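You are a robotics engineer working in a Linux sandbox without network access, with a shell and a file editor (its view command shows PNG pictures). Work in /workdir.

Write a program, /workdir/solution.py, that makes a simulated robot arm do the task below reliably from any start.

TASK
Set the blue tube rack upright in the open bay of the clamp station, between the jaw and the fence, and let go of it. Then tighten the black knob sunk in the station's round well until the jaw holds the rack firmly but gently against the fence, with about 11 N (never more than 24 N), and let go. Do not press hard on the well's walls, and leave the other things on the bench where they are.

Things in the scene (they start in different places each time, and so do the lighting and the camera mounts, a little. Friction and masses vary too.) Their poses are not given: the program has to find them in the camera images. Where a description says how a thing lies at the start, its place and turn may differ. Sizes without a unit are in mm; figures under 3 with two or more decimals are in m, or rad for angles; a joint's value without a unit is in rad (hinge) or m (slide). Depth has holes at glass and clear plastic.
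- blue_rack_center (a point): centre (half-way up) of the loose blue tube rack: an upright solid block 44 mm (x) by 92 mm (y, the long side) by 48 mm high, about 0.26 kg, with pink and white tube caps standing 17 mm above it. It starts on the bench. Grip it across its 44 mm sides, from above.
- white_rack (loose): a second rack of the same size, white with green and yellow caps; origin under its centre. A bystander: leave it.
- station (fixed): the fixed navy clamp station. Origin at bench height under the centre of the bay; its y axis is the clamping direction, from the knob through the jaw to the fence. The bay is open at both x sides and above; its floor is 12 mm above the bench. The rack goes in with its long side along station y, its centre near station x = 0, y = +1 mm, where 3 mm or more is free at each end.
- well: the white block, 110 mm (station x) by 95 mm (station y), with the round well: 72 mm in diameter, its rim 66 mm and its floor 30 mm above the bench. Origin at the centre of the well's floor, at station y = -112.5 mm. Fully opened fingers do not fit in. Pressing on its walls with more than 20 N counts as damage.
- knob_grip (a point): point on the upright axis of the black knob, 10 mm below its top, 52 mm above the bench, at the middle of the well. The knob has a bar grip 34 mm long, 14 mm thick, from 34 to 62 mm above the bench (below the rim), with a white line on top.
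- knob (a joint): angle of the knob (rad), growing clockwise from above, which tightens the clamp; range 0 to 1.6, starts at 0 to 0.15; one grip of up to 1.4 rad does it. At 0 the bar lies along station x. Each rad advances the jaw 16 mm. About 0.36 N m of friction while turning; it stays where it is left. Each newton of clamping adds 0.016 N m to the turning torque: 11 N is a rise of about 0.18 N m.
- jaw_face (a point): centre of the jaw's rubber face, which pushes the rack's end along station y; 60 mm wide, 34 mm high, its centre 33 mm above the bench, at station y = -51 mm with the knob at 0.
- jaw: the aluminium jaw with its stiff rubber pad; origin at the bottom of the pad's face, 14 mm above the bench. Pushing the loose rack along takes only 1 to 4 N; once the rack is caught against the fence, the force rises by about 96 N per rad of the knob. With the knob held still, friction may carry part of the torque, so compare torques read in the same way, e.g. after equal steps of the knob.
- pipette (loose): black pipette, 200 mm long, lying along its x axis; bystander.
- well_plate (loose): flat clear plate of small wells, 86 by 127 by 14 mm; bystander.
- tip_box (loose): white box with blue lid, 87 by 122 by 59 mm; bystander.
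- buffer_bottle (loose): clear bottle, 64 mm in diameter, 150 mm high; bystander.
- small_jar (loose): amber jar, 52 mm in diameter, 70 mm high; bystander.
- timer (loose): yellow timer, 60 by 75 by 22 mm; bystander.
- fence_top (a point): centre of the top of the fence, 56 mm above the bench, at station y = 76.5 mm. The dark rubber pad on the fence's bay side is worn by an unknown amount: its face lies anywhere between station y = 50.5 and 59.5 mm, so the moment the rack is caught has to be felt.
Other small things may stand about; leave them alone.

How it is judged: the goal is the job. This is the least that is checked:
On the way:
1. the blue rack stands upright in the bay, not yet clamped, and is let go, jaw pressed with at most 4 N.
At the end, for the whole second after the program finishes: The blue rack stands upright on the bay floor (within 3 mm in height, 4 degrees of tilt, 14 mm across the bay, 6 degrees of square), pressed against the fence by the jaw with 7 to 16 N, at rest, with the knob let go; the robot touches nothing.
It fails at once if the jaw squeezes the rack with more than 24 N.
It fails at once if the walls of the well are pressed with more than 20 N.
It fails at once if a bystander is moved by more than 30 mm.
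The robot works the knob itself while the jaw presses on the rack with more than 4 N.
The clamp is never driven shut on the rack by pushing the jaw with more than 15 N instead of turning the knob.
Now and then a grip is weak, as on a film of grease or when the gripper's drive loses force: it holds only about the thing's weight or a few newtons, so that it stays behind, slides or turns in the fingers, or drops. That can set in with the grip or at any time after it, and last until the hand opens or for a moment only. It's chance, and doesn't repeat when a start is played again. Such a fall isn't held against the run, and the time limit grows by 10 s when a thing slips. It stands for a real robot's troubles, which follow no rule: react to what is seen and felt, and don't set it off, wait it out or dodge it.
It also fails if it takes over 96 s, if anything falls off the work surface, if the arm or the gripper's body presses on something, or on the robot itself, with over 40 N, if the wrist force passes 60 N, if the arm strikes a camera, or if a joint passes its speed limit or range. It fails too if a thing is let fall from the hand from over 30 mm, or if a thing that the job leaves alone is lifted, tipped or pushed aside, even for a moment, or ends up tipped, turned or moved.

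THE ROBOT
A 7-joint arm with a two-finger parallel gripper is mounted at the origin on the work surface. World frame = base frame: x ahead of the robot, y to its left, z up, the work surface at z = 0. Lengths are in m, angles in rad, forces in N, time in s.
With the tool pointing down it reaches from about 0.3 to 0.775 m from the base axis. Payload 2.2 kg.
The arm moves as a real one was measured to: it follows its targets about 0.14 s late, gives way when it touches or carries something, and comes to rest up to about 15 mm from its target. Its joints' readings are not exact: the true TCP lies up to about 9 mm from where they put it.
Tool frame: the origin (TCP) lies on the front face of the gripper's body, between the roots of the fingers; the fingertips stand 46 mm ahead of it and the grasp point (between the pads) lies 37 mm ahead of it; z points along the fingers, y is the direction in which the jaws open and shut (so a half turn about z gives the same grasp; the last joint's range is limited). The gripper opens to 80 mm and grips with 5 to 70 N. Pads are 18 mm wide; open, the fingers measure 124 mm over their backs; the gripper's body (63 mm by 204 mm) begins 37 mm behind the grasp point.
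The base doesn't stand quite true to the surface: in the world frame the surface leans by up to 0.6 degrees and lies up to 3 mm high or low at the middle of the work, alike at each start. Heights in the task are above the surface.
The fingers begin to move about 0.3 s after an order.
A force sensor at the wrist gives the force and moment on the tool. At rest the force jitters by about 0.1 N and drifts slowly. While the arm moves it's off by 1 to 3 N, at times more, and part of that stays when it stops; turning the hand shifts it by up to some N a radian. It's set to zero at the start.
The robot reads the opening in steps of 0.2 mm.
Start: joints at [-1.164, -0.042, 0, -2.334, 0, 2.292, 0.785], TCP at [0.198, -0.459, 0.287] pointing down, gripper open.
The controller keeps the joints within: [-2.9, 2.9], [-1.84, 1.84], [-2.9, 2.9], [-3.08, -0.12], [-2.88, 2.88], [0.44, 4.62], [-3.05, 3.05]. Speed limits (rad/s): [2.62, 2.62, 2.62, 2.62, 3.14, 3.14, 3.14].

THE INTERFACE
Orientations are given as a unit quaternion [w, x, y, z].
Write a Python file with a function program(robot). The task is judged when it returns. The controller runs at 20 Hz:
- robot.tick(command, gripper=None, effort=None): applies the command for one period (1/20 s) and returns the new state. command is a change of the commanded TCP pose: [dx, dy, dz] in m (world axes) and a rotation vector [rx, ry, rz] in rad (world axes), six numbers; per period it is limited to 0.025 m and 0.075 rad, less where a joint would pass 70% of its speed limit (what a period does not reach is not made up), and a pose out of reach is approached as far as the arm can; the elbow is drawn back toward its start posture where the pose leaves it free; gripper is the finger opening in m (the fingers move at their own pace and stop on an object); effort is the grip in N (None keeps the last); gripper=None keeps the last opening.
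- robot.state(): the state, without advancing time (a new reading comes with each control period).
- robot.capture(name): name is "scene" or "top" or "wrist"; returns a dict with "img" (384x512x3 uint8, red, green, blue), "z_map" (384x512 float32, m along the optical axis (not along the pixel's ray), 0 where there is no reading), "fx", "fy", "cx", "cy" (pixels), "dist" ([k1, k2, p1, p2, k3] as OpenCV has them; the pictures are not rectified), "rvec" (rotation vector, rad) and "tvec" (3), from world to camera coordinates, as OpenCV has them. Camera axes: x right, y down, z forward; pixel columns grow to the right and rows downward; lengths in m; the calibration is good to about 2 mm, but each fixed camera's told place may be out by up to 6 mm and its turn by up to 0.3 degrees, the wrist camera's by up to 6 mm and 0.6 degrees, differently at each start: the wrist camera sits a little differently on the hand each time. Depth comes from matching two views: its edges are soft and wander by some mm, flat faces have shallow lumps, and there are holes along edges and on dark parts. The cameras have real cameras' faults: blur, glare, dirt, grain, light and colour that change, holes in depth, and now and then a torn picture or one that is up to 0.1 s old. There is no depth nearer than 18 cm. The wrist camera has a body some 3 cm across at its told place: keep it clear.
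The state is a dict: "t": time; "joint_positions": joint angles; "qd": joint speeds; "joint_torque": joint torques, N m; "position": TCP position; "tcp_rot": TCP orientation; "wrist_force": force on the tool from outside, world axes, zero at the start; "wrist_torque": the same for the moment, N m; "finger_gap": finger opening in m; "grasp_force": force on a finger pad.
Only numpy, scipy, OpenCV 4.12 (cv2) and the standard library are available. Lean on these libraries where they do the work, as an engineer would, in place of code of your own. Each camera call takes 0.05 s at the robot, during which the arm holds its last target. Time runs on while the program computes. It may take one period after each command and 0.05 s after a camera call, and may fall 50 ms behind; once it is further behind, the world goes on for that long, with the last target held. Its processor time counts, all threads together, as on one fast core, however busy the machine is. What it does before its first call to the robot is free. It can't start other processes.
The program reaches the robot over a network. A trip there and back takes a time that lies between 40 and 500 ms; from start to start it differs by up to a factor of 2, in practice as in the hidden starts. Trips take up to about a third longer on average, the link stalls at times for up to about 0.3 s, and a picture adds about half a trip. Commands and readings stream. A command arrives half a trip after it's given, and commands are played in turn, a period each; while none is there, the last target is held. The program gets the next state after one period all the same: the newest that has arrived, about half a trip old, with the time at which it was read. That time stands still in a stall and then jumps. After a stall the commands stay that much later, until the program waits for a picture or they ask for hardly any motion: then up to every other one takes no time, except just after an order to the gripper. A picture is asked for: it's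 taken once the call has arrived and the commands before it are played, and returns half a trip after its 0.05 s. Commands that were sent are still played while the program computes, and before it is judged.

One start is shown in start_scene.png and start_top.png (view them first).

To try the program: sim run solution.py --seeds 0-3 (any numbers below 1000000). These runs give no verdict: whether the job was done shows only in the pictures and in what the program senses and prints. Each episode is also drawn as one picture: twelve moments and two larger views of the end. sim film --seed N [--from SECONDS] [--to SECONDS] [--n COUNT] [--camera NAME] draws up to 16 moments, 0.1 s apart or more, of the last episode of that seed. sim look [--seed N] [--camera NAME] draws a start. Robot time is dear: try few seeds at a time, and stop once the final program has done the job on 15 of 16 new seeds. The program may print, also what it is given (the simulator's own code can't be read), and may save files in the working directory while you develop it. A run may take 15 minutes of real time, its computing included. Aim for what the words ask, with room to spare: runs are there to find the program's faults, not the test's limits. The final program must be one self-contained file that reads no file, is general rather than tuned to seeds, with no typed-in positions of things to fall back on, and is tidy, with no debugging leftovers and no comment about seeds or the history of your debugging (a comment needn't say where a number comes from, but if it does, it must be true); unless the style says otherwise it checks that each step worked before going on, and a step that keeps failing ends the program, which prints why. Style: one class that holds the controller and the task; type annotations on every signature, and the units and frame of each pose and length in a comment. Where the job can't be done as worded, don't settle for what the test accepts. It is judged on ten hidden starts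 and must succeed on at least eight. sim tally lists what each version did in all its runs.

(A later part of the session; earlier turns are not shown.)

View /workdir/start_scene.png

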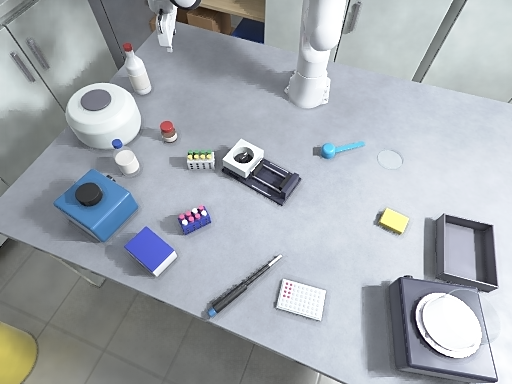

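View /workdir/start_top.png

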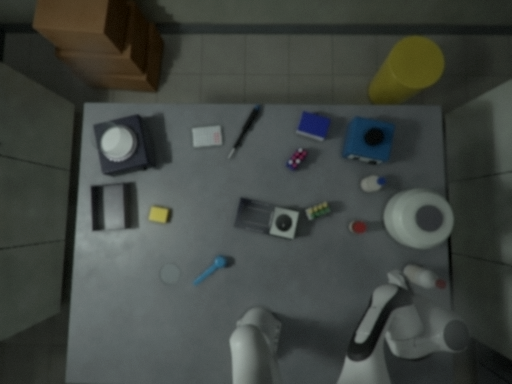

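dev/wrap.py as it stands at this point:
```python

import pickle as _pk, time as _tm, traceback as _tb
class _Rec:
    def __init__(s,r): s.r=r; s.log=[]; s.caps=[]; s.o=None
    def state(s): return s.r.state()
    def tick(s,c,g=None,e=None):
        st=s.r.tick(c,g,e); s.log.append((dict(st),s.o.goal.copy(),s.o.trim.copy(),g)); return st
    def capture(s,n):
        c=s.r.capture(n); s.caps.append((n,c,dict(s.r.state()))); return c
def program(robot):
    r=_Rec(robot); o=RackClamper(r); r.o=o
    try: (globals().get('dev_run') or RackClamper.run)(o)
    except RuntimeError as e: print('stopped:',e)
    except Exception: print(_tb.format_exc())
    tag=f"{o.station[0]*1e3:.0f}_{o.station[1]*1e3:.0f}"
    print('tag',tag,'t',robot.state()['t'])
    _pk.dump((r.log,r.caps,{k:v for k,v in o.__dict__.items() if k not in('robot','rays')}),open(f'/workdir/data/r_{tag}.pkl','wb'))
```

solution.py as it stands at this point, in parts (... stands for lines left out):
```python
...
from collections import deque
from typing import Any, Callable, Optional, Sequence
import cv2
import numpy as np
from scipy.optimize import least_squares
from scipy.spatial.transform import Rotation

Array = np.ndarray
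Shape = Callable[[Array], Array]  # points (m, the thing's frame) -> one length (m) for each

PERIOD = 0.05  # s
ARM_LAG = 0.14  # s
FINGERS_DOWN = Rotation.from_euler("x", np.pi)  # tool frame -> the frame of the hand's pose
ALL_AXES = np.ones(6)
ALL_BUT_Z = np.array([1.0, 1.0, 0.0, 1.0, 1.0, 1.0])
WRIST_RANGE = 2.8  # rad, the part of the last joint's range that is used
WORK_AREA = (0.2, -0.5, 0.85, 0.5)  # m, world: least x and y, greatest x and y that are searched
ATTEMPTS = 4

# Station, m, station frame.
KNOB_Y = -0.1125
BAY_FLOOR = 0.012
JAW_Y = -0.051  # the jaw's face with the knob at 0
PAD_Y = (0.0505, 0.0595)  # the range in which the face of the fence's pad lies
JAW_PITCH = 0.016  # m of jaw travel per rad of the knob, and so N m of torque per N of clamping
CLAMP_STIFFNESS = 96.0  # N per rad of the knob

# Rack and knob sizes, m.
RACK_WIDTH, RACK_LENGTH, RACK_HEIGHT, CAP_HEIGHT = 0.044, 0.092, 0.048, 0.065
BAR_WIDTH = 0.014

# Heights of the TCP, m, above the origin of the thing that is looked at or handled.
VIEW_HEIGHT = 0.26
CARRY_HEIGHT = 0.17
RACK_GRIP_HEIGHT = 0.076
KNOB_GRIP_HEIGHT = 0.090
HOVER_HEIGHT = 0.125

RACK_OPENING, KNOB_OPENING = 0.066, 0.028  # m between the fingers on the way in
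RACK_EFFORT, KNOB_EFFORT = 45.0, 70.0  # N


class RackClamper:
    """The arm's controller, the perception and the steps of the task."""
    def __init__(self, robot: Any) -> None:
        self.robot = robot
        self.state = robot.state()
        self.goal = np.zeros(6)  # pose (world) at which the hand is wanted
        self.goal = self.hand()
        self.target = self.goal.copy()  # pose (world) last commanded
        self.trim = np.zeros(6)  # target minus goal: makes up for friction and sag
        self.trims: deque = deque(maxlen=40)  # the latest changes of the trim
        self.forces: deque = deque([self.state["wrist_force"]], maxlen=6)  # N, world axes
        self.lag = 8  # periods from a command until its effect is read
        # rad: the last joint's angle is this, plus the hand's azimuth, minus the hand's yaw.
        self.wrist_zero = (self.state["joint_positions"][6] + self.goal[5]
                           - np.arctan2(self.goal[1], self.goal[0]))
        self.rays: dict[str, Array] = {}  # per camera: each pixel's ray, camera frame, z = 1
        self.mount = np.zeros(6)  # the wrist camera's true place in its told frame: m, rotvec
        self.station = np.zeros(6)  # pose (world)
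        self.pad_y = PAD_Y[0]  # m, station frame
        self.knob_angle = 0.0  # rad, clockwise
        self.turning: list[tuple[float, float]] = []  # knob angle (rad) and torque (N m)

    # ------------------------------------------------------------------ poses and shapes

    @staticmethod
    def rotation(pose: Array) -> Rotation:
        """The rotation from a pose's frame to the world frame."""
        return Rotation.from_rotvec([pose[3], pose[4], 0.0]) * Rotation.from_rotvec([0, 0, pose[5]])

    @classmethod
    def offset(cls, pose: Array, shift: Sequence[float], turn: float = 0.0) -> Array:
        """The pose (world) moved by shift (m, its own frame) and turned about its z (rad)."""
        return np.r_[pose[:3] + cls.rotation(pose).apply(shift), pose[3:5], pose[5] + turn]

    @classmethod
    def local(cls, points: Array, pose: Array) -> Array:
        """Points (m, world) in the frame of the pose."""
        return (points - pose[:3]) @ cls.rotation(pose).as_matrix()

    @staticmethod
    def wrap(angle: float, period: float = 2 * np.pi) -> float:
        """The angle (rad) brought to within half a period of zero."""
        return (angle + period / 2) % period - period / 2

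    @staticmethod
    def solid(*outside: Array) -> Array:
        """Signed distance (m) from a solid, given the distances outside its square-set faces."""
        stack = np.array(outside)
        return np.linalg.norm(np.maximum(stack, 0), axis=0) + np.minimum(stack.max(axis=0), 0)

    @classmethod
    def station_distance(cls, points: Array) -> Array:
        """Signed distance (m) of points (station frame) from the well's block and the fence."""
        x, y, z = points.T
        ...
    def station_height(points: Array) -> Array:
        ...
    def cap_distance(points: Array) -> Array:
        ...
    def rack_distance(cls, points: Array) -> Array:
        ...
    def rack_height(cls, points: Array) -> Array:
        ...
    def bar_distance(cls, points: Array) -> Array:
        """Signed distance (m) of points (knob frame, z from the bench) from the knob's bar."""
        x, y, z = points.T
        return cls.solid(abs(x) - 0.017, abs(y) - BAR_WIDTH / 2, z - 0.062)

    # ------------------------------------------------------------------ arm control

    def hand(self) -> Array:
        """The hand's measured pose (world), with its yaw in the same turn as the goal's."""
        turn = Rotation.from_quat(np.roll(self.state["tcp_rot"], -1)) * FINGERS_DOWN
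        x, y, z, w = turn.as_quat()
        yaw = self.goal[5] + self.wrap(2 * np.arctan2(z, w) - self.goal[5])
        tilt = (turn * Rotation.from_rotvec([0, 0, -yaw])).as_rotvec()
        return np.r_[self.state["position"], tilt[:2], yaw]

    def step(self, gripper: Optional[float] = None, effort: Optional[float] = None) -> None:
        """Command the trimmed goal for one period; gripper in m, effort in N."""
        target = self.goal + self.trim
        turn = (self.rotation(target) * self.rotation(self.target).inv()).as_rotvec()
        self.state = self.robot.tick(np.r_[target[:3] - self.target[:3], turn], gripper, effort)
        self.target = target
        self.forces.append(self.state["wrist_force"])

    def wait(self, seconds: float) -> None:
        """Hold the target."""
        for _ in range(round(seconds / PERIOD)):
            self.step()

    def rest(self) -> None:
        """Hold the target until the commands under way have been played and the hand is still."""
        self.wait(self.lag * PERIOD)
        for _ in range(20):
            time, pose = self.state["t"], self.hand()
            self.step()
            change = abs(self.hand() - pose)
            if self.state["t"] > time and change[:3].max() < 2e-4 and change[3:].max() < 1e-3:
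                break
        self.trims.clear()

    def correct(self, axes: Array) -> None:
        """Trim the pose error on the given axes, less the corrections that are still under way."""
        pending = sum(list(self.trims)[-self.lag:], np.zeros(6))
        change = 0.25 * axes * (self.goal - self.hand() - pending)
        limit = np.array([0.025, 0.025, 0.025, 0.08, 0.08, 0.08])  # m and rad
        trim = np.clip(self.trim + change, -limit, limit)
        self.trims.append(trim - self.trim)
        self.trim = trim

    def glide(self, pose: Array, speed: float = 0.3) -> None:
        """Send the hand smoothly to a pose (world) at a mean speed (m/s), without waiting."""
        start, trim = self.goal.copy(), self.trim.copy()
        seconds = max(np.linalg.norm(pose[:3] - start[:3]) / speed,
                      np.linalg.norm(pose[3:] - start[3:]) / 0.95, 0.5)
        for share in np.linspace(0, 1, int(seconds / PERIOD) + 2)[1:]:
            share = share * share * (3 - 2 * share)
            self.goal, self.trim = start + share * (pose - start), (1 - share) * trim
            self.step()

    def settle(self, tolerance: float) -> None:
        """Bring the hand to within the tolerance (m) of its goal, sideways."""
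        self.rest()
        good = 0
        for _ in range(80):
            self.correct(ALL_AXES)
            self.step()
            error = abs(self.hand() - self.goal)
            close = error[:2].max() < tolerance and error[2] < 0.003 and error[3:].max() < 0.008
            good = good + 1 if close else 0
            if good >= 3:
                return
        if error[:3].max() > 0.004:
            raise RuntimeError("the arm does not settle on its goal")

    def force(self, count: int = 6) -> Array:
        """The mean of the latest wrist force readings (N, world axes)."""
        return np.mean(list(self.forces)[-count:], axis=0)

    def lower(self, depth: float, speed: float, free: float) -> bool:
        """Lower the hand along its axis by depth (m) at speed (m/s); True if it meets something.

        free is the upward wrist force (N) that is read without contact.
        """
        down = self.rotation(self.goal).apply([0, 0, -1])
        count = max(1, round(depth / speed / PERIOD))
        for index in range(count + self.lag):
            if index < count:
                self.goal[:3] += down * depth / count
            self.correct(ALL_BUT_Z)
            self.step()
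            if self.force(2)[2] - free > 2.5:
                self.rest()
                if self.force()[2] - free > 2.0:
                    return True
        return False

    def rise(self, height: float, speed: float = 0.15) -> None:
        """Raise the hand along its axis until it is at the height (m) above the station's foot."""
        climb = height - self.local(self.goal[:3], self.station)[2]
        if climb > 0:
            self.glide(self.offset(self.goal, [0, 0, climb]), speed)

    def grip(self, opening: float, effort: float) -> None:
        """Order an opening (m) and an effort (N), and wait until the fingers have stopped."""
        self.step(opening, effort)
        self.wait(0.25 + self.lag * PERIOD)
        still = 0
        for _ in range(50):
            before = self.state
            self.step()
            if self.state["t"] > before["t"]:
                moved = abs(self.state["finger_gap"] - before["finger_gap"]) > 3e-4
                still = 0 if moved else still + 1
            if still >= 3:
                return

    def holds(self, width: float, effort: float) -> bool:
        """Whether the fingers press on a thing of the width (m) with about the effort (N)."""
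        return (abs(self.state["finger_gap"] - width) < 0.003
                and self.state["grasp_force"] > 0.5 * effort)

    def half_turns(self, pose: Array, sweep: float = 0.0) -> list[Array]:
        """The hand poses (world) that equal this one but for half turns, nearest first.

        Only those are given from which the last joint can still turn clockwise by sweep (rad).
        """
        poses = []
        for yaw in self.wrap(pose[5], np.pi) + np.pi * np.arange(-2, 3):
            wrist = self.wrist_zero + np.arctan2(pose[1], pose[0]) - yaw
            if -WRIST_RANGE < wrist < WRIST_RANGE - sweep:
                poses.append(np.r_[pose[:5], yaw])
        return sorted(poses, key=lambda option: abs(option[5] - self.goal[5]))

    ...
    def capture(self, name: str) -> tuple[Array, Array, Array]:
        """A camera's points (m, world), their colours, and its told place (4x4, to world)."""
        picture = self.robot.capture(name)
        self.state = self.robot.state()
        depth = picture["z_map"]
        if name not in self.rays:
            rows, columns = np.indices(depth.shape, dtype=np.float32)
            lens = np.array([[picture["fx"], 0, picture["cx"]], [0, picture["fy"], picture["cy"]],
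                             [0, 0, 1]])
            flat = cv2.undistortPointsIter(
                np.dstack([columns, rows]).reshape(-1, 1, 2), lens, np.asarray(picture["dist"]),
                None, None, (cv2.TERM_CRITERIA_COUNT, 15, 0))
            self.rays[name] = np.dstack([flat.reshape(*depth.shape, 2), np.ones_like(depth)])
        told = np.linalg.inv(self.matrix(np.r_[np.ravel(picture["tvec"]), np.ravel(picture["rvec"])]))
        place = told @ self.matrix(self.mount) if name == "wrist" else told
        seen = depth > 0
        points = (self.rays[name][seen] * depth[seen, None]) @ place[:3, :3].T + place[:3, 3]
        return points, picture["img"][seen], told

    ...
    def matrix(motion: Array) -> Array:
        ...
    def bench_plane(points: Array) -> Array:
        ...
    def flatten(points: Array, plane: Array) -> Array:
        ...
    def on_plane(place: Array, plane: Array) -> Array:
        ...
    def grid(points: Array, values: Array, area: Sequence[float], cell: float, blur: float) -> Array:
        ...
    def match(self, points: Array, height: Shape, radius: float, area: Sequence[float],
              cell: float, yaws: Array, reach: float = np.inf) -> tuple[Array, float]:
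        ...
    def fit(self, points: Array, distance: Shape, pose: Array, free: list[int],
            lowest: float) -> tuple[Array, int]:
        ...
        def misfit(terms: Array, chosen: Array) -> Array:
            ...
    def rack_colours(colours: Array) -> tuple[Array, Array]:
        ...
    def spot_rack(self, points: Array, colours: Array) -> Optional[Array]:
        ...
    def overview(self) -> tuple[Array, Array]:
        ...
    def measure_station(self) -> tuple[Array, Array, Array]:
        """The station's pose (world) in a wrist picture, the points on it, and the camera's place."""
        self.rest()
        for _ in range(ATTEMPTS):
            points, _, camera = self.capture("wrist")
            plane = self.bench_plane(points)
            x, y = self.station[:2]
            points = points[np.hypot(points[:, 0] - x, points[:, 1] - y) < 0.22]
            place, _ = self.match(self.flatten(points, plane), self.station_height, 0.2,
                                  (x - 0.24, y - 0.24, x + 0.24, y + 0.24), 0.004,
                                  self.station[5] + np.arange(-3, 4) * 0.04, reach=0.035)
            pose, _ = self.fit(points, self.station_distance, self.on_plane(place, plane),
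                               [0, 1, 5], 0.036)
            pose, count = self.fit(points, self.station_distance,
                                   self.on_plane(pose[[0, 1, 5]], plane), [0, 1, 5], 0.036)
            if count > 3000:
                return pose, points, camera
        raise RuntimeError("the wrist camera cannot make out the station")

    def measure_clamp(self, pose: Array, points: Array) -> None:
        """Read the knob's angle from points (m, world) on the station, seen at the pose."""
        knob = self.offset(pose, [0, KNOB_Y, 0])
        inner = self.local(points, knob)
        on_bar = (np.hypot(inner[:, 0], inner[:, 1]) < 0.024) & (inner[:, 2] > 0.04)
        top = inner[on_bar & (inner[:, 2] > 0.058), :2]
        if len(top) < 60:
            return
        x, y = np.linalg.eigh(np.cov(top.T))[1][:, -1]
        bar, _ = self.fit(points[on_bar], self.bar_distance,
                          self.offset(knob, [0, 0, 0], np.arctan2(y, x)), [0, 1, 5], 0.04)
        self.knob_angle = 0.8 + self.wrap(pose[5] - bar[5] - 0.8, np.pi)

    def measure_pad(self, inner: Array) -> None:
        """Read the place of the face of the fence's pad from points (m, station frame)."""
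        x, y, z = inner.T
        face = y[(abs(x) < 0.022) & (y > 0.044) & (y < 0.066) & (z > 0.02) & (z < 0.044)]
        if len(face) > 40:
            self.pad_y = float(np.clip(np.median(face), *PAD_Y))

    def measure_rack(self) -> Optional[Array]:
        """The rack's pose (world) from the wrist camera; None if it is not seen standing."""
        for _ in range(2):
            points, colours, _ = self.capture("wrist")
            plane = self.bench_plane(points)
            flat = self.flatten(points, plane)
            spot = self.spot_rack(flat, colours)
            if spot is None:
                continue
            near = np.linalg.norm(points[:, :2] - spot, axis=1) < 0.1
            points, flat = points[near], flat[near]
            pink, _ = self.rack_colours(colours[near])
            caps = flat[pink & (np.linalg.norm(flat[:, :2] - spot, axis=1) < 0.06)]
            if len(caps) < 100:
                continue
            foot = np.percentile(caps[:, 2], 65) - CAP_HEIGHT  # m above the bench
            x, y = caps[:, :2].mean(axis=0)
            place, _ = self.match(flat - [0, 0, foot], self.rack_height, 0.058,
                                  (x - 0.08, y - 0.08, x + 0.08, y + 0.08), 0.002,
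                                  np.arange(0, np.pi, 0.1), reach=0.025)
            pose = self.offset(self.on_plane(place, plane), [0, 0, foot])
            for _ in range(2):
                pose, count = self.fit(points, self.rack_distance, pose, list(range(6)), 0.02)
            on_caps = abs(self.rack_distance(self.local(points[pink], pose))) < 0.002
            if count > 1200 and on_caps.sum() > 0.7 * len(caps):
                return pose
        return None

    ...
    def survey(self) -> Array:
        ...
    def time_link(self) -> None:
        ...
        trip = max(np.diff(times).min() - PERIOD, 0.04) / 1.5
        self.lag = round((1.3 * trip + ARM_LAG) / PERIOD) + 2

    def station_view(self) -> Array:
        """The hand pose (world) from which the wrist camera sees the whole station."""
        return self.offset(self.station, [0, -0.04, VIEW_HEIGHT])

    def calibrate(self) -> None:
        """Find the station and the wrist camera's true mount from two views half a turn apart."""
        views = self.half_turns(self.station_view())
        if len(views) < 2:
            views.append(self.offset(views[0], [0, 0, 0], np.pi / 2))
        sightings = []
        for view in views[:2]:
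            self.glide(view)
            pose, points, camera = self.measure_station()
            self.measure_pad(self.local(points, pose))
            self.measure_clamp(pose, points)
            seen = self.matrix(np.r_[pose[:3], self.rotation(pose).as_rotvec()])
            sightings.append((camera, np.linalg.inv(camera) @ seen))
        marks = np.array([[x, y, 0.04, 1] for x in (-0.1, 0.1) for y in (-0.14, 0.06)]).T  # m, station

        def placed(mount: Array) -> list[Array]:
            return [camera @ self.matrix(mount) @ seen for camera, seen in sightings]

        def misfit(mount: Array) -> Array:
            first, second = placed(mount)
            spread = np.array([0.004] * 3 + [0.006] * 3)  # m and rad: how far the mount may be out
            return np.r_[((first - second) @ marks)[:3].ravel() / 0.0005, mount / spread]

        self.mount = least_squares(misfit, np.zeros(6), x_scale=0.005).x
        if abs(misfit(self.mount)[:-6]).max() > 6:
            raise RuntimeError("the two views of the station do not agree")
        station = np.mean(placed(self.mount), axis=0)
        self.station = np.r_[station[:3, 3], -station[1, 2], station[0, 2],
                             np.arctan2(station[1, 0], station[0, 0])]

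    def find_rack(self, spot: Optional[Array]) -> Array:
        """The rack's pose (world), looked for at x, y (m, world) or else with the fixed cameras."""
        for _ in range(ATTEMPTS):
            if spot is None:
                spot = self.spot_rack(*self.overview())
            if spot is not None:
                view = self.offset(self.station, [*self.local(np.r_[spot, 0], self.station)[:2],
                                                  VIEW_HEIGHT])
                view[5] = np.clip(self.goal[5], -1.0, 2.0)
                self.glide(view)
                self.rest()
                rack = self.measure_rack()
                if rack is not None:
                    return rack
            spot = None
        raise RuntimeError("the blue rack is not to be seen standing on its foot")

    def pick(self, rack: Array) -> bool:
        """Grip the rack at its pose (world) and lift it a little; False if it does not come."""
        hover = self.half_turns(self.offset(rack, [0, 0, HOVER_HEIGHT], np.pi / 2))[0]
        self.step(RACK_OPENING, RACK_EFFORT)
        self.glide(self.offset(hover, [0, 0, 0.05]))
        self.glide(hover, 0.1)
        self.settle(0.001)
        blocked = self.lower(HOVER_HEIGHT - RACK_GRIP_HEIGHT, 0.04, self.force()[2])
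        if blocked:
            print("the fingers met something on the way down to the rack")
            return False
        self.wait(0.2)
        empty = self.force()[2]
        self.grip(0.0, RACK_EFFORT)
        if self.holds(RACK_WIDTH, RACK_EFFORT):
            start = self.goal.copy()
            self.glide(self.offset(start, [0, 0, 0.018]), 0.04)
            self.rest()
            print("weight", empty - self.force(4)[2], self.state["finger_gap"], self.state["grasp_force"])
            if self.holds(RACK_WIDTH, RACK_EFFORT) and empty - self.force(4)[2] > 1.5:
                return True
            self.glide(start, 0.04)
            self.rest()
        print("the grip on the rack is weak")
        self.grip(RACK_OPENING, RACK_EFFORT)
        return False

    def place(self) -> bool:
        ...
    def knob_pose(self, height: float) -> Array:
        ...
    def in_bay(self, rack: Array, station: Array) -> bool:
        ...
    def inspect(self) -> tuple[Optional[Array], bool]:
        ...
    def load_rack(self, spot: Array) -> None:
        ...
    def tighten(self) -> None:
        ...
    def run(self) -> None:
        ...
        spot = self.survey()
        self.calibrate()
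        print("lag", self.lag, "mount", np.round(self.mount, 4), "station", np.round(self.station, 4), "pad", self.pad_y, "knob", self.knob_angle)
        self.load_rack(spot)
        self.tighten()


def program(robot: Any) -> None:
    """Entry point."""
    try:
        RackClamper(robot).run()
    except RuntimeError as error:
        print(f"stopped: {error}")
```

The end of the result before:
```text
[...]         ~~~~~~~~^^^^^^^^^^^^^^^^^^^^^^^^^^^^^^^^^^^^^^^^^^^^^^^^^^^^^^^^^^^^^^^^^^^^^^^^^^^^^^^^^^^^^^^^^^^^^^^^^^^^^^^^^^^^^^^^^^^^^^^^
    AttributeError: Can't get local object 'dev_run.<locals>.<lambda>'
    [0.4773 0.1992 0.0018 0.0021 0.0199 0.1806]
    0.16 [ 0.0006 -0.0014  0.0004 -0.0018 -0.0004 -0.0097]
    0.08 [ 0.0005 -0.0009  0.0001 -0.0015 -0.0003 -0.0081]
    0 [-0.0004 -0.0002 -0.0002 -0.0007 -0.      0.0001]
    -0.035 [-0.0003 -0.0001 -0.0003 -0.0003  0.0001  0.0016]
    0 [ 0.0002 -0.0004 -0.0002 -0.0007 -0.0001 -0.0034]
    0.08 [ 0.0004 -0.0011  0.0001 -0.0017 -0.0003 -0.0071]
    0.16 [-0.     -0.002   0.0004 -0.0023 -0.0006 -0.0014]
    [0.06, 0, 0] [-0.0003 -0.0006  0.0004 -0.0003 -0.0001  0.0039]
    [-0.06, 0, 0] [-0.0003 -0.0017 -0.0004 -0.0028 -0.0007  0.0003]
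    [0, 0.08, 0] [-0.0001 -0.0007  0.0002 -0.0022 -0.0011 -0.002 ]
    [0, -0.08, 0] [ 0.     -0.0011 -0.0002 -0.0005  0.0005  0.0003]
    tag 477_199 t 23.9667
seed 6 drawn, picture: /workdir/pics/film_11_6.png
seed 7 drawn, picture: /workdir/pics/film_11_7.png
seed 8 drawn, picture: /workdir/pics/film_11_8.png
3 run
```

```bash
cd /workdir; cat > dev/ed1.py <<'EOF'
s=open('solution.py').read()
def between(a,b,new):
    global s
    i=s.index(a);j=s.index(b,i) if b else len(s);s=s[:i]+new+s[j:]
def rep(a,b):
    global s
    assert s.count(a)==1,(a,s.count(a));s=s.replace(a,b)
rep('''ALL_AXES = np.ones(6)
ALL_BUT_Z = np.array([1.0, 1.0, 0.0, 1.0, 1.0, 1.0])
''','''STEERING = 0.25  # share of the expected pose error that is taken out in each period
''')
rep('''CLAMP_STIFFNESS = 96.0  # N per rad of the knob
''','''CLAMP_STIFFNESS = 96.0  # N per rad of the knob
CLAMP_FORCE = 11.0  # N
SLIDING_FORCE = 1.5  # N of that which the jaw already spends on pushing the loose rack along
KNOB_END = 1.45  # rad: past this the rack cannot be between the jaw and the fence
''')
rep('CARRY_HEIGHT = 0.17','CARRY_HEIGHT = 0.185')
rep('HOVER_HEIGHT = 0.125\n','CLEAR_HEIGHT = 0.125  # the fingertips are above the tube caps and the well\'s rim\n')
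between('        self.goal = np.zeros(6)','    # ------------------------------------------------------------------ poses','''        self.target = np.zeros(6)  # the hand's commanded pose (world)
        self.target = self.hand()
        self.sent: deque = deque([self.target.copy()], maxlen=60)  # the latest targets
        self.forces: deque = deque([self.state["wrist_force"]], maxlen=6)  # N, world axes
        self.moments: deque = deque([self.state["wrist_torque"]], maxlen=6)  # N m, world axes
        self.lag = 8  # periods from a command until its effect is read
        self.stale = 0  # periods since a new reading came
        # rad: the last joint's angle is this, plus the hand's azimuth, minus the hand's yaw.
        self.wrist_zero = (self.state["joint_positions"][6] + self.target[5]
                           - np.arctan2(self.target[1], self.target[0]))
        self.rays: dict[str, Array] = {}  # per camera: each pixel's ray, camera frame, z = 1
        self.calibration = np.zeros(8)  # of the wrist camera, see true_place
        self.station = np.zeros(6)  # pose (world)
        self.pad_y = PAD_Y[0]  # m, station frame
        self.knob_angle = 0.0  # rad, clockwise
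        self.knob_yaw = 0.0  # rad, world: the hand's yaw that is square to the bar at angle 0
        self.knob_gap = BAR_WIDTH  # m between the fingers when they hold the bar firmly
        self.torque_zero = 0.0  # N m read about the knob's axis with the fingers free
        self.turning: list[tuple[float, float]] = []  # knob angle (rad) and torque (N m)
        self.loose_torque: Optional[float] = None  # N m just before the rack was caught

''')
between('    def hand(self)','    def grip(self','''    def hand(self) -> Array:
        """The hand's measured pose (world), with its yaw in the same turn as the target's."""
        turn = Rotation.from_quat(np.roll(self.state["tcp_rot"], -1)) * FINGERS_DOWN
        _, _, z, w = turn.as_quat()
        yaw = self.target[5] + self.wrap(2 * np.arctan2(z, w) - self.target[5])
        tilt = (turn * Rotation.from_rotvec([0, 0, -yaw])).as_rotvec()
        return np.r_[self.state["position"], tilt[:2], yaw]

    def step(self, gripper: Optional[float] = None, effort: Optional[float] = None) -> None:
        """Command the target for one period; gripper in m, effort in N."""
        last, time = self.sent[-1], self.state["t"]
        turn = (self.rotation(self.target) * self.rotation(last).inv()).as_rotvec()
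        self.state = self.robot.tick(np.r_[self.target[:3] - last[:3], turn], gripper, effort)
        self.sent.append(self.target.copy())
        self.stale = 0 if self.state["t"] > time else self.stale + 1
        if not self.stale:
            self.forces.append(self.state["wrist_force"])
            self.moments.append(self.state["wrist_torque"])

    def wait(self, periods: int) -> None:
        """Hold the target until that many new readings have come."""
        while periods > 0:
            self.step()
            periods -= not self.stale

    def rest(self) -> None:
        """Hold the target until the commands under way have been played and the hand is still."""
        self.wait(self.lag)
        for _ in range(20):
            pose = self.hand()
            self.wait(1)
            change = abs(self.hand() - pose)
            if change[:3].max() < 2e-4 and change[3:].max() < 5e-4:
                break

    def force(self, count: int = 6) -> float:
        """The upward wrist force (N), averaged over the latest readings."""
        return float(np.mean(list(self.forces)[-count:], axis=0)[2])

    def glide(self, pose: Array, speed: float = 0.3) -> None:
        """Send the hand smoothly to a pose (world) at a mean speed (m/s), without waiting."""
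        start = self.target.copy()
        seconds = max(np.linalg.norm(pose[:3] - start[:3]) / speed,
                      np.linalg.norm(pose[3:] - start[3:]) / 0.95, 0.6)
        for share in np.linspace(0, 1, int(seconds / PERIOD) + 2)[1:]:
            self.target = start + share * share * (3 - 2 * share) * (pose - start)
            self.step()

    def travel(self, pose: Array, speed: float, gate: float = -np.inf,
               free: Optional[float] = None) -> bool:
        """Steer the hand along a pose's z axis onto that pose (world), at up to speed (m/s).

        The joints stick, so the hand is steered while it moves, on its measured pose plus the
        commands still under way. It creeps until it is in line when it nears the gate (m before
        the pose). Given free, the upward force (N) read without contact, it stops on a contact.
        Returns whether it did.
        """
        axis = self.rotation(pose).apply([0, 0, 1])
        axis *= np.sign(axis @ (pose - self.hand())[:3])
        distance = axis @ (pose - self.hand())[:3]
        pace = 0.0  # m/s
        for _ in range(round((distance / speed + 7) / PERIOD)):
            error = pose - self.hand()
            left = axis @ error[:3]
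            if left < 0.001:
                return False
            in_line = (np.linalg.norm(error[:3] - left * axis) < 0.0011
                       and abs(error[3:]).max() < 0.008)
            error -= self.target - self.sent[max(-len(self.sent), -self.lag - self.stale)]
            ahead = axis @ error[:3]
            pace = min(pace + 0.01, speed, 0.004 + 2.5 * ahead) if ahead > 0 else 0.0
            if not in_line and gate - 0.004 < ahead < gate + 0.01:
                pace = min(pace, 0.005)
            self.target += STEERING * (error - np.r_[ahead * axis, 0, 0, 0])
            self.target[:3] += pace * PERIOD * axis
            self.step()
            if free is not None and self.force(2) - free > 2.5:
                self.rest()
                if self.force(4) - free > 2.0:
                    return True
        raise RuntimeError("the arm does not reach its goal")

    def rise(self, height: float) -> None:
        """Raise the hand straight up to a height (m) above the station's foot."""
        climb = height - self.local(self.target[:3], self.station)[2]
        if climb > 0:
            self.glide(self.offset(self.target, [0, 0, climb]), 0.1)

''')
between('    def grip(self','    def holds(','''    def grip(self, opening: float, effort: float) -> None:
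        """Order an opening (m) and an effort (N), and wait until the fingers have stopped."""
        before = self.state["finger_gap"]
        self.step(opening, effort)
        for _ in range(self.lag + 16):
            self.wait(1)
            if abs(self.state["finger_gap"] - before) > 0.002:
                break
        gaps = []
        while len(gaps) < 4 or (np.ptp(gaps[-4:]) > 3e-4 and len(gaps) < 40):
            self.wait(1)
            gaps.append(self.state["finger_gap"])

''')
rep('option[5] - self.goal[5]','option[5] - self.target[5]')
rep('''        place = told @ self.matrix(self.mount) if name == "wrist" else told
''','''        place = self.true_place(told, self.calibration) if name == "wrist" else told
''')
rep('''        told = np.linalg.inv(self.matrix(np.r_[np.ravel(picture["tvec"]), np.ravel(picture["rvec"])]))
''','''        told = np.linalg.inv(self.matrix(np.append(picture["tvec"], picture["rvec"])))
''')
rep('''    @staticmethod
    def bench_plane''','''    @classmethod
    def true_place(cls, told: Array, calibration: Array) -> Array:
        """The wrist camera's place (4x4, to world), corrected by a calibration.

        Its first six terms are the mount's error (m and rad, camera frame). The last two are the
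        sideways drift (m per m, radial and tangential) that the joints' errors give the camera as
        it rises from the height at which it is when the hand grips.
        """
        place = told @ cls.matrix(calibration[:6])
        x, y, z = told[:3, 3]
        place[:2, 3] += np.array([[x, -y], [y, x]]) @ calibration[6:] / np.hypot(x, y) * (z - 0.13)
        return place

    @staticmethod
    def bench_plane''')
rep('if count > 3000:','if count > 2000:')
between('    def measure_clamp','    def measure_rack','''    def measure_knob(self, station: Array, points: Array) -> float:
        """The knob's angle (rad) from points (m, world) on a station at that pose; NaN if unseen."""
        knob = self.offset(station, [0, KNOB_Y, 0])
        inner = self.local(points, knob)
        on_bar = (np.hypot(inner[:, 0], inner[:, 1]) < 0.024) & (inner[:, 2] > 0.04)
        top = inner[on_bar & (inner[:, 2] > 0.058), :2]
        if len(top) < 60:
            return np.nan
        x, y = np.linalg.eigh(np.cov(top.T))[1][:, -1]
        bar, _ = self.fit(points[on_bar], self.bar_distance,
                          self.offset(knob, [0, 0, 0], np.arctan2(y, x)), [0, 1, 5], 0.04)
        return 0.8 + self.wrap(station[5] - bar[5] - 0.8, np.pi)

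    def pad_face(self, station: Array, points: Array) -> Array:
        """y (m, station frame) of those points (m, world) that lie on the face of the fence's pad."""
        x, y, z = self.local(points, station).T
        return y[(abs(x) < 0.022) & (y > 0.044) & (y < 0.066) & (z > 0.02) & (z < 0.044)]

''')
rep('''            if count > 1200 and on_caps.sum() > 0.7 * len(caps):
                return pose
        return None
''','''            lean = np.linalg.norm(pose[3:5] - self.station[3:5])  # rad
            if count > 1200 and on_caps.sum() > 0.7 * len(caps) and lean < 0.6:
                if lean < 0.03:
                    pose[3:5] = self.station[3:5]
                return pose
        return None

    def caps_in_hand(self) -> Array:
        """Where the wrist camera shows the held rack's pink caps: their mean pixel, or NaN."""
        image = self.robot.capture("wrist")["img"]
        self.state = self.robot.state()
        pink, _ = self.rack_colours(cv2.blur(image, (5, 5)).reshape(-1, 3))
        blobs = cv2.morphologyEx(pink.reshape(image.shape[:2]).astype(np.uint8), cv2.MORPH_OPEN,
                                 np.ones((15, 15), np.uint8))
        return np.argwhere(blobs).mean(axis=0) if blobs.any() else np.full(2, np.nan)
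''')
between('    def calibrate(self)','    def find_rack','''    def calibrate(self) -> None:
        """Measure the station and calibrate the wrist camera, from two heights and two sides."""
        near, *others = self.half_turns(self.station_view())
        opposite = others[0] if others else self.offset(near, [0, 0, 0], np.pi / 2)
        sightings, angles, faces = [], [], []
        for view in (self.offset(near, [0, 0, 0.13]), near, opposite):
            self.glide(view)
            pose, points, camera = self.measure_station()
            angles.append(self.measure_knob(pose, points))
            faces.extend(self.pad_face(pose, points))
            seen = self.matrix(np.r_[pose[:3], self.rotation(pose).as_rotvec()])
            sightings.append((camera, np.linalg.inv(camera) @ seen))
        if np.isnan(angles).all():
            raise RuntimeError("the knob is not to be seen in its well")
        self.knob_angle = max(float(np.nanmedian(angles)), 0.0)
        if len(faces) > 60:
            self.pad_y = float(np.clip(np.median(faces), *PAD_Y))

        marks = np.array([[x, y, 0.04, 1] for x in (-0.1, 0.1) for y in (-0.14, 0.06)])  # m, station
        spread = np.array([0.004] * 3 + [0.006] * 3 + [0.01] * 2)  # how far each term may be out

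        def placed(calibration: Array) -> Array:
            return np.array([self.true_place(told, calibration) @ seen for told, seen in sightings])

        def misfit(calibration: Array) -> Array:
            poses = placed(calibration)
            return np.r_[((poses - poses.mean(axis=0)) @ marks.T).ravel() / 0.0005,
                         calibration / spread]

        result = least_squares(misfit, np.zeros(8), x_scale=spread)
        if abs(result.fun).max() > 6:
            raise RuntimeError("the views of the station do not agree")
        self.calibration = result.x
        station = placed(self.calibration).mean(axis=0)
        self.station = np.r_[station[:3, 3], -station[1, 2], station[0, 2],
                             np.arctan2(station[1, 0], station[0, 0])]
        print("DBG cal", abs(result.fun).max().round(2), np.round(self.calibration * 1e3, 1), "angles", np.round(angles, 3), "pad", round(self.pad_y, 4), len(faces), "lag", self.lag)

''')
rep('np.clip(self.goal[5], -1.0, 2.0)','np.clip(self.target[5], -1.0, 2.0)')
between('    def pick(self','def program','''    def pick(self, rack: Array, strict: bool) -> Optional[Array]:
        """Grip the rack at its pose (world) and try the grip with a short lift.

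        Gives the rack's foot (m, hand frame), or None with the hand open and clear if it failed.
        If strict, a rack that is seen to slide in the fingers counts as a failure too.
        """
        grasp = self.half_turns(self.offset(rack, [0, 0, RACK_GRIP_HEIGHT], np.pi / 2))[0]
        self.step(RACK_OPENING, RACK_EFFORT)
        self.glide(self.offset(grasp, [0, 0, CARRY_HEIGHT - RACK_GRIP_HEIGHT]))
        self.rest()
        empty = self.force()
        if self.travel(grasp, 0.05, CLEAR_HEIGHT - RACK_GRIP_HEIGHT - 0.01, empty):
            print("the fingers met something on the way down to the rack")
            self.rise(CARRY_HEIGHT)
            return None
        self.grip(0.0, RACK_EFFORT)
        grasp = self.hand()
        foot = self.local(rack[:3], grasp)
        if self.holds(RACK_WIDTH, RACK_EFFORT):
            caps = self.caps_in_hand()
            self.travel(self.offset(grasp, [0, 0, 0.012]), 0.04)
            self.wait(4)
            slid = all(np.linalg.norm(self.caps_in_hand() - caps) > 6 for _ in range(2))
            print("DBG lift", np.round(foot, 4), "weight", round(empty - self.force(), 2), caps.round(1), (self.caps_in_hand() - caps).round(1))
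            if (self.holds(RACK_WIDTH, RACK_EFFORT) and empty - self.force() > 1.2
                    and not (strict and slid)):
                return foot * [1, 0, 1]  # the closing fingers centre the rack between them
            self.travel(grasp, 0.03, free=empty)
        print("the grip on the rack does not hold")
        self.let_go()
        return None

    def let_go(self) -> None:
        """Open the fingers, unless they have shut on nothing, and lift them clear of the rack."""
        if self.state["finger_gap"] > RACK_WIDTH - 0.012:
            self.grip(RACK_OPENING, RACK_EFFORT)
        self.rise(CARRY_HEIGHT)

    def carry(self, spot: Array, foot: Array) -> Array:
        """Carry the rack over a spot (pose, world); gives the hand pose that stands it there.

        foot is the rack's foot (m, hand frame).
        """
        seat = self.offset(self.half_turns(self.offset(spot, [0, 0, 0], np.pi / 2))[0], -foot)
        self.rise(CARRY_HEIGHT)
        above = CARRY_HEIGHT - self.local(seat[:3], self.station)[2]
        self.glide(self.offset(seat, [0, 0, above]), 0.2)
        self.rest()
        return seat

    def set_down(self, seat: Array) -> Optional[Array]:
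        """Lower the rack until it is borne, or lost, with the hand near the seat (pose, world).

        If it is stopped well above, gives the point of contact (m, x in the hand frame), else None.
        """
        if self.state["finger_gap"] < RACK_WIDTH - 0.012:
            print("the rack fell from the hand")
            return None
        self.wait(3)
        hanging, moment = self.force(), np.mean(self.moments, axis=0)
        if not self.travel(self.offset(seat, [0, 0, 0.003]), 0.04, 0.041, hanging):
            self.travel(self.offset(seat, [0, 0, -0.008]), 0.012, free=hanging)
        print("DBG down", np.round(self.local(self.hand()[:3], seat), 4), round(self.force(4) - hanging, 1))
        if self.local(self.hand()[:3], seat)[2] < 0.027:
            return None
        if self.state["finger_gap"] < RACK_WIDTH - 0.012:
            print("the rack fell from the hand")
            return None
        moment = self.rotation(seat).inv().apply(self.moments[-1] - moment)
        return -moment[1] / (self.force(2) - hanging)

    def place(self, origin: Array, foot: Array) -> None:
        """Set the held rack in the bay, or else back at its origin (pose, world), and let go.

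        foot is the rack's foot (m, hand frame).
        """
        middle = (JAW_Y + JAW_PITCH * self.knob_angle + self.pad_y) / 2  # m, station y
        print("DBG middle", round(middle, 4))
        seat = self.carry(self.offset(self.station, [0, middle, BAY_FLOOR]), foot)
        for _ in range(3):
            contact = self.set_down(seat)
            if contact is None:
                break
            print("the rack's end caught on the jaw or the fence")
            seat = self.offset(seat, [-0.003 * np.sign(contact), 0, 0])
            self.glide(self.offset(seat, [0, 0, 0.085]), 0.08)
            self.rest()
        else:
            if self.set_down(self.carry(origin, foot)) is not None:
                raise RuntimeError("the rack goes neither into the bay nor back on the bench")
        self.let_go()

    def inspect(self) -> tuple[Optional[Array], bool]:
        """Look at the station: the rack's pose (world), if seen, and whether it is in the bay."""
        self.glide(np.r_[self.station_view()[:5], self.knob_yaw])
        self.rest()
        rack = self.measure_rack()
        if rack is None:
            return None, False
        x, y, z = self.local(rack[:3], self.station)
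        print("DBG rack in station", np.round([x, y, z], 4), np.round(rack[3:5] - self.station[3:5], 3), round(self.wrap(rack[5] - self.station[5], np.pi), 3), round(self.state["t"], 1))
        return rack, bool(abs(x) < 0.007 and abs(y) < 0.018 and abs(z - BAY_FLOOR) < 0.003
                          and np.linalg.norm(rack[3:5] - self.station[3:5]) < 0.06
                          and abs(self.wrap(rack[5] - self.station[5], np.pi)) < 0.08)

    def load_rack(self, spot: Optional[Array]) -> None:
        """Bring the rack, first seen at x, y (m, world), into the bay."""
        for attempt in range(ATTEMPTS):
            rack = self.find_rack(spot)
            spot = rack[:2]
            foot = self.pick(rack, strict=attempt < 2)
            if foot is None:
                continue
            self.place(rack, foot)
            self.knob_yaw = self.half_turns(self.offset(self.station, [0, KNOB_Y, 0]), KNOB_END)[0][5]
            rack, seated = self.inspect()
            if seated:
                return
            print("the rack is not seated in the bay")
            spot = None if rack is None else rack[:2]
        raise RuntimeError("the rack could not be set in the bay")

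    def knob_pose(self, height: float) -> Array:
        """The hand pose (world) square to the knob's bar, at a height (m) above the bench."""
        return np.r_[self.offset(self.station, [0, KNOB_Y, height])[:5],
                     self.knob_yaw - self.knob_angle]

    def torque(self, count: int) -> float:
        """The clockwise torque (N m) on the knob, averaged over the latest readings."""
        moment = np.mean(list(self.moments)[-count:], axis=0)
        return float(self.rotation(self.station).inv().apply(moment)[2]) - self.torque_zero

    def enter_well(self) -> None:
        """Bring the part-opened fingers down on both sides of the knob's bar."""
        self.step(KNOB_OPENING, KNOB_EFFORT)
        for _ in range(ATTEMPTS):
            self.glide(self.knob_pose(CARRY_HEIGHT - 0.01))
            self.rest()
            if not self.travel(self.knob_pose(KNOB_GRIP_HEIGHT), 0.04,
                               CLEAR_HEIGHT - KNOB_GRIP_HEIGHT - 0.01, self.force()):
                self.wait(4)
                self.torque_zero += self.torque(6)
                return
            print("the fingers met something on the way into the well")
            self.rise(CARRY_HEIGHT)
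            self.glide(np.r_[self.station_view()[:5], self.knob_yaw])
            self.station, points, _ = self.measure_station()
            self.knob_angle = np.nan_to_num(self.measure_knob(self.station, points),
                                            nan=self.knob_angle)
        raise RuntimeError("the fingers do not go into the well")

    def knob_held(self) -> bool:
        """Whether the fingers are firmly shut on the bar; if so, note the knob's angle."""
        held = self.holds(BAR_WIDTH, KNOB_EFFORT) and self.state["finger_gap"] < self.knob_gap + 7e-4
        if held:
            self.knob_gap = min(self.knob_gap, self.state["finger_gap"])
            self.knob_angle = self.knob_yaw - self.hand()[5]
        return held

    def turn(self, angle: float) -> None:
        """Turn the target clockwise by the angle (rad), at up to 0.2 rad/s, and come to rest."""
        count = int(abs(angle) / (0.2 * PERIOD)) + 1
        for _ in range(count):
            self.target[5] -= angle / count
            self.step()
        self.rest()

    def turn_until_caught(self) -> bool:
        """Turn the knob until its torque rises above the loose level; False if the grip slips."""
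        # rad: where the rack should be caught. It only sets where the turning slows down.
        expected = (self.pad_y - RACK_LENGTH - JAW_Y) / JAW_PITCH
        slipping = 0
        while self.loose_torque is None:
            if self.knob_yaw - self.target[5] > KNOB_END + 0.1:
                raise RuntimeError("the jaw does not catch the rack")
            fast = self.knob_yaw - self.target[5] < expected - 0.15
            self.target[5] -= (0.2 if fast else 0.06) * PERIOD
            self.wait(1)
            slipping = 0 if self.knob_held() else slipping + 1
            if slipping >= 2:
                return False
            if slipping or self.torque(1) < 0.2:
                continue
            self.turning.append((self.knob_angle, self.torque(1)))
            angles, torques = np.array(self.turning).T
            earlier = torques[(angles > self.knob_angle - 0.24) & (angles < self.knob_angle - 0.08)]
            if len(earlier) >= 8 and self.torque(3) - np.median(earlier) > 4.7 * JAW_PITCH:
                self.loose_torque = float(np.median(earlier))
                self.rest()
        return True

    def turn_to_force(self) -> bool:
        """Turn the knob on in small steps to the clamping force; False if the grip slips."""
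        for _ in range(40):
            self.wait(4)
            if not self.knob_held():
                return False
            force = SLIDING_FORCE + (self.torque(6) - self.loose_torque) / JAW_PITCH  # N
            print("DBG force", round(force, 2), round(self.knob_angle, 3), round(self.state["t"], 1))
            if force > CLAMP_FORCE + 3.5:
                self.turn(-0.16)
            elif force < CLAMP_FORCE - 0.6:
                self.turn(min((CLAMP_FORCE - force) / CLAMP_STIFFNESS, 0.022))
            else:
                print(f"clamped with about {force:.1f} N")
                return True
        raise RuntimeError("the clamping force does not come right")

    def tighten(self) -> None:
        """Grip the knob, tighten the clamp, gripping afresh if the knob slips, and let go."""
        self.enter_well()
        for _ in range(ATTEMPTS):
            p0 = self.hand()
            self.grip(0.0, KNOB_EFFORT)
            print("DBG knob grip", self.state["finger_gap"], np.round(self.hand() - p0, 4), np.round(self.local(self.hand()[:3], self.knob_pose(KNOB_GRIP_HEIGHT)), 4), round(self.torque(3), 2))
            done = self.knob_held() and self.turn_until_caught() and self.turn_to_force()
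            if done:
                self.turn(-0.015)
            else:
                print("the grip on the knob does not hold")
                self.turn(self.target[5] - (self.knob_yaw - self.knob_angle) - 0.01)
            self.grip(KNOB_OPENING, KNOB_EFFORT)
            if done:
                self.travel(self.offset(self.hand(), [0, 0, CLEAR_HEIGHT - KNOB_GRIP_HEIGHT]), 0.05)
                self.rise(CARRY_HEIGHT)
                return
        raise RuntimeError("the knob keeps slipping in the fingers")

    def run(self) -> None:
        """Do the whole task."""
        self.time_link()
        spot = self.survey()
        self.calibrate()
        self.load_rack(spot)
        self.tighten()
        rack, seated = self.inspect()
        if not seated:
            raise RuntimeError("the clamped rack is not seen seated in the bay")
        gap = self.pad_y - self.local(rack[:3], self.station)[1] - RACK_LENGTH / 2  # m
        if gap > 0.003:
            raise RuntimeError("the rack does not stand against the fence")
        print("done: the rack is clamped against the fence")


''')
open('solution.py','w').write(s)
EOF
python3 dev/ed1.py; sed -i "s/if k not in('robot','rays')/if k not in('robot','rays') and not callable(v)/" dev/wrap.py; grep -n "goal" solution.py; cat solution.py dev/wrap.py > dev/t.py; sim run dev/t.py --seeds 0-3
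```

```text
241:        raise RuntimeError("the arm does not reach its goal")
seed 0: ran (2.7 s, 0.45 s of it while the program computed)
  peaks (forces smoothed over 0.04 s; joint_speed as a share of its limit): {'wrist_N': 0.08, 'joint_speed': 0.0}
  printed:
    Traceback (most recent call last):
      File "/workdir/dev/t.py", line 860, in program
        try: (globals().get('dev_run') or RackClamper.run)(o)
             ~~~~~~~~~~~~~~~~~~~~~~~~~~~~~~~~~~~~~~~~~~~~~^^^
      File "/workdir/dev/t.py", line 831, in run
        self.calibrate()
        ~~~~~~~~~~~~~~^^
      File "/workdir/dev/t.py", line 550, in calibrate
        self.glide(view)
        ~~~~~~~~~~^^^^^^
      File "/workdir/dev/t.py", line 207, in glide
        self.step()
        ~~~~~~~~~^^
      File "/workdir/dev/t.py", line 173, in step
        self.state = self.robot.tick(np.r_[self.target[:3] - last[:3], turn], gripper, effort)
                     ~~~~~~~~~~~~~~~^^^^^^^^^^^^^^^^^^^^^^^^^^^^^^^^^^^^^^^^^^^^^^^^^^^^^^^^^^
      File "/workdir/dev/t.py", line 855, in tick
        st=s.r.tick(c,g,e); s.log.append((dict(st),s.o.goal.copy(),s.o.trim.copy(),g)); return st
                                                   ^^^^^^^^
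    AttributeError: 'RackClamper' object has no attribute 'goal'. Did you mean: 'local'?
    
    tag 462_98 t 1.3167
seed 1: ran (2.79 s, 0.45 s of it while the program computed)
  peaks (forces smoothed over 0.04 s; joint_speed as a share of its limit): {'wrist_N': 0.08, 'joint_speed': 0.0}
  printed:
    Traceback (most recent call last):
      File "/workdir/dev/t.py", line 860, in program
        try: (globals().get('dev_run') or RackClamper.run)(o)
             ~~~~~~~~~~~~~~~~~~~~~~~~~~~~~~~~~~~~~~~~~~~~~^^^
      File "/workdir/dev/t.py", line 831, in run
        self.calibrate()
        ~~~~~~~~~~~~~~^^
      File "/workdir/dev/t.py", line 550, in calibrate
        self.glide(view)
        ~~~~~~~~~~^^^^^^
      File "/workdir/dev/t.py", line 207, in glide
        self.step()
        ~~~~~~~~~^^
      File "/workdir/dev/t.py", line 173, in step
        self.state = self.robot.tick(np.r_[self.target[:3] - last[:3], turn], gripper, effort)
                     ~~~~~~~~~~~~~~~^^^^^^^^^^^^^^^^^^^^^^^^^^^^^^^^^^^^^^^^^^^^^^^^^^^^^^^^^^
      File "/workdir/dev/t.py", line 855, in tick
        st=s.r.tick(c,g,e); s.log.append((dict(st),s.o.goal.copy(),s.o.trim.copy(),g)); return st
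                                                   ^^^^^^^^
    AttributeError: 'RackClamper' object has no attribute 'goal'. Did you mean: 'local'?
    
    tag 552_272 t 1.4
seed 2: ran (2.48 s, 0.42 s of it while the program computed)
  peaks (forces smoothed over 0.04 s; joint_speed as a share of its limit): {'wrist_N': 0.09, 'joint_speed': 0.0}
  printed:
    Traceback (most recent call last):
      File "/workdir/dev/t.py", line 860, in program
        try: (globals().get('dev_run') or RackClamper.run)(o)
             ~~~~~~~~~~~~~~~~~~~~~~~~~~~~~~~~~~~~~~~~~~~~~^^^
      File "/workdir/dev/t.py", line 831, in run
        self.calibrate()
        ~~~~~~~~~~~~~~^^
      File "/workdir/dev/t.py", line 550, in calibrate
        self.glide(view)
        ~~~~~~~~~~^^^^^^
      File "/workdir/dev/t.py", line 207, in glide
        self.step()
        ~~~~~~~~~^^
      File "/workdir/dev/t.py", line 173, in step
        self.state = self.robot.tick(np.r_[self.target[:3] - last[:3], turn], gripper, effort)
                     ~~~~~~~~~~~~~~~^^^^^^^^^^^^^^^^^^^^^^^^^^^^^^^^^^^^^^^^^^^^^^^^^^^^^^^^^^
      File "/workdir/dev/t.py", line 855, in tick
        st=s.r.tick(c,g,e); s.log.append((dict(st),s.o.goal.copy(),s.o.trim.copy(),g)); return st
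                                                   ^^^^^^^^
    AttributeError: 'RackClamper' object has no attribute 'goal'. Did you mean: 'local'?
    
    tag 452_42 t 1.125
seed 3: ran (2.77 s, 0.42 s of it while the program computed)
  peaks (forces smoothed over 0.04 s; joint_speed as a share of its limit): {'wrist_N': 0.09, 'joint_speed': 0.0}
  printed:
    Traceback (most recent call last):
      File "/workdir/dev/t.py", line 860, in program
        try: (globals().get('dev_run') or RackClamper.run)(o)
             ~~~~~~~~~~~~~~~~~~~~~~~~~~~~~~~~~~~~~~~~~~~~~^^^
      File "/workdir/dev/t.py", line 831, in run
        self.calibrate()
        ~~~~~~~~~~~~~~^^
      File "/workdir/dev/t.py", line 550, in calibrate
        self.glide(view)
        ~~~~~~~~~~^^^^^^
      File "/workdir/dev/t.py", line 207, in glide
        self.step()
        ~~~~~~~~~^^
      File "/workdir/dev/t.py", line 173, in step
        self.state = self.robot.tick(np.r_[self.target[:3] - last[:3], turn], gripper, effort)
                     ~~~~~~~~~~~~~~~^^^^^^^^^^^^^^^^^^^^^^^^^^^^^^^^^^^^^^^^^^^^^^^^^^^^^^^^^^
      File "/workdir/dev/t.py", line 855, in tick
        st=s.r.tick(c,g,e); s.log.append((dict(st),s.o.goal.copy(),s.o.trim.copy(),g)); return st
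                                                   ^^^^^^^^
    AttributeError: 'RackClamper' object has no attribute 'goal'. Did you mean: 'local'?
    
    tag 548_83 t 1.375
seed 0 drawn, picture: /workdir/pics/film_15_0.png
seed 1 drawn, picture: /workdir/pics/film_15_1.png
seed 2 drawn, picture: /workdir/pics/film_15_2.png
seed 3 drawn, picture: /workdir/pics/film_15_3.png
4 run
```

```bash
cd /workdir; sed -i 's/s.o.goal.copy(),s.o.trim.copy(),g/s.o.target.copy(),_sys._getframe(2).f_code.co_name,g,_sys._getframe(2).f_locals.get("pose") if _sys._getframe(2).f_code.co_name=="travel" else None/; s/^import pickle as _pk,/import sys as _sys, pickle as _pk,/' dev/wrap.py; sed -i 's/o.goal=l\[1\]/o.target=l[1]/' dev/v5.py; rm data/r_*; cat solution.py dev/wrap.py > dev/t.py; sim run dev/t.py --seeds 0-2
```

```text
seed 0: ran (57.63 s, 1.18 s of it while the program computed)
  peaks (forces smoothed over 0.04 s; joint_speed as a share of its limit): {'wrist_N': 10.29, 'joint_speed': 0.52}
  printed:
    DBG cal 1.99 [-3.5 -1.7 -0.7  2.2  7.9  3.5 -1.2  8.2] angles [0.126 0.029 0.017] pad 0.0575 737 lag 6
    DBG lift [ 0.0008 -0.0011 -0.0764] weight 3.45 [301.7 225.3] [0.7 0.5]
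    DBG middle 0.0035
    DBG down [-0.     -0.0005  0.0004] 5.3
    DBG rack in station [-0.0009  0.0021  0.0121] [0. 0.] 0.003 34.2
    DBG knob grip 0.01372 [ 0.0003  0.0008  0.0001  0.0021 -0.0011  0.0032] [-0.0009 -0.001   0.0004] 0.11
    DBG force 8.46 1.105 48.8
    DBG force 10.33 1.128 49.7
    DBG force 11.12 1.134 50.4
    clamped with about 11.1 N
    DBG rack in station [-0.0015  0.0118  0.0121] [0. 0.] 0.006 56.2
    done: the rack is clamped against the fence
    tag 454_101 t 56.2917
seed 1: ran (62.39 s, 1.32 s of it while the program computed)
  peaks (forces smoothed over 0.04 s; joint_speed as a share of its limit): {'wrist_N': 10.05, 'joint_speed': 0.44}
  printed:
    DBG cal 0.99 [ 2.6 -0.4 -0.   2.5  2.4  0.4  3.9  0.3] angles [0.142 0.117 0.14 ] pad 0.0529 753 lag 7
    DBG lift [ 0.0001  0.0002 -0.0762] weight 2.78 [285.9 184.8] [-0.2 -0.2]
    DBG middle 0.0021
    DBG down [ 0.0003 -0.0003 -0.0005] 3.5
    DBG rack in station [0.0003 0.0028 0.0109] [0. 0.] -0.005 39.5
    DBG knob grip 0.01372 [ 0.0006  0.0009 -0.0004 -0.0009 -0.0008  0.004 ] [ 0.0001  0.0008 -0.0002] 0.12
    DBG force 7.99 0.87 53.6
    DBG force 9.56 0.892 54.4
    DBG force 11.26 0.908 55.1
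    clamped with about 11.3 N
    DBG rack in station [0.0003 0.0076 0.0113] [0. 0.] -0.006 60.9
    done: the rack is clamped against the fence
    tag 547_269 t 61.0
seed 2: ran (54.23 s, 1.25 s of it while the program computed)
  peaks (forces smoothed over 0.04 s; joint_speed as a share of its limit): {'wrist_N': 14.93, 'joint_speed': 0.54}
  printed:
    DBG cal 0.9 [-1.1 -3.  -0.9  0.4 -3.6 -0.7  6.   9. ] angles [0.157 0.139 0.082] pad 0.0549 715 lag 6
    DBG lift [ 0.0002  0.0011 -0.075 ] weight 2.88 [298.3 195.8] [-0.1 -0. ]
    DBG middle 0.0031
    DBG down [ 0.0001 -0.0003  0.0004] 2.8
    DBG rack in station [0.0011 0.0023 0.012 ] [0. 0.] -0.005 33.3
    DBG knob grip 0.01372 [ 0.0003  0.0003 -0.0002  0.0018 -0.0006  0.0016] [ 0.0007  0.0005 -0.0006] 0.13
    DBG force 8.88 0.945 46.2
    DBG force 11.16 0.968 47.2
    clamped with about 11.2 N
    DBG rack in station [0.001  0.0087 0.012 ] [0. 0.] -0.003 52.8
    done: the rack is clamped against the fence
    tag 449_48 t 52.9
seed 0 drawn, picture: /workdir/pics/film_18_0.png
seed 1 drawn, picture: /workdir/pics/film_18_1.png
seed 2 drawn, picture: /workdir/pics/film_18_2.png
3 run
```

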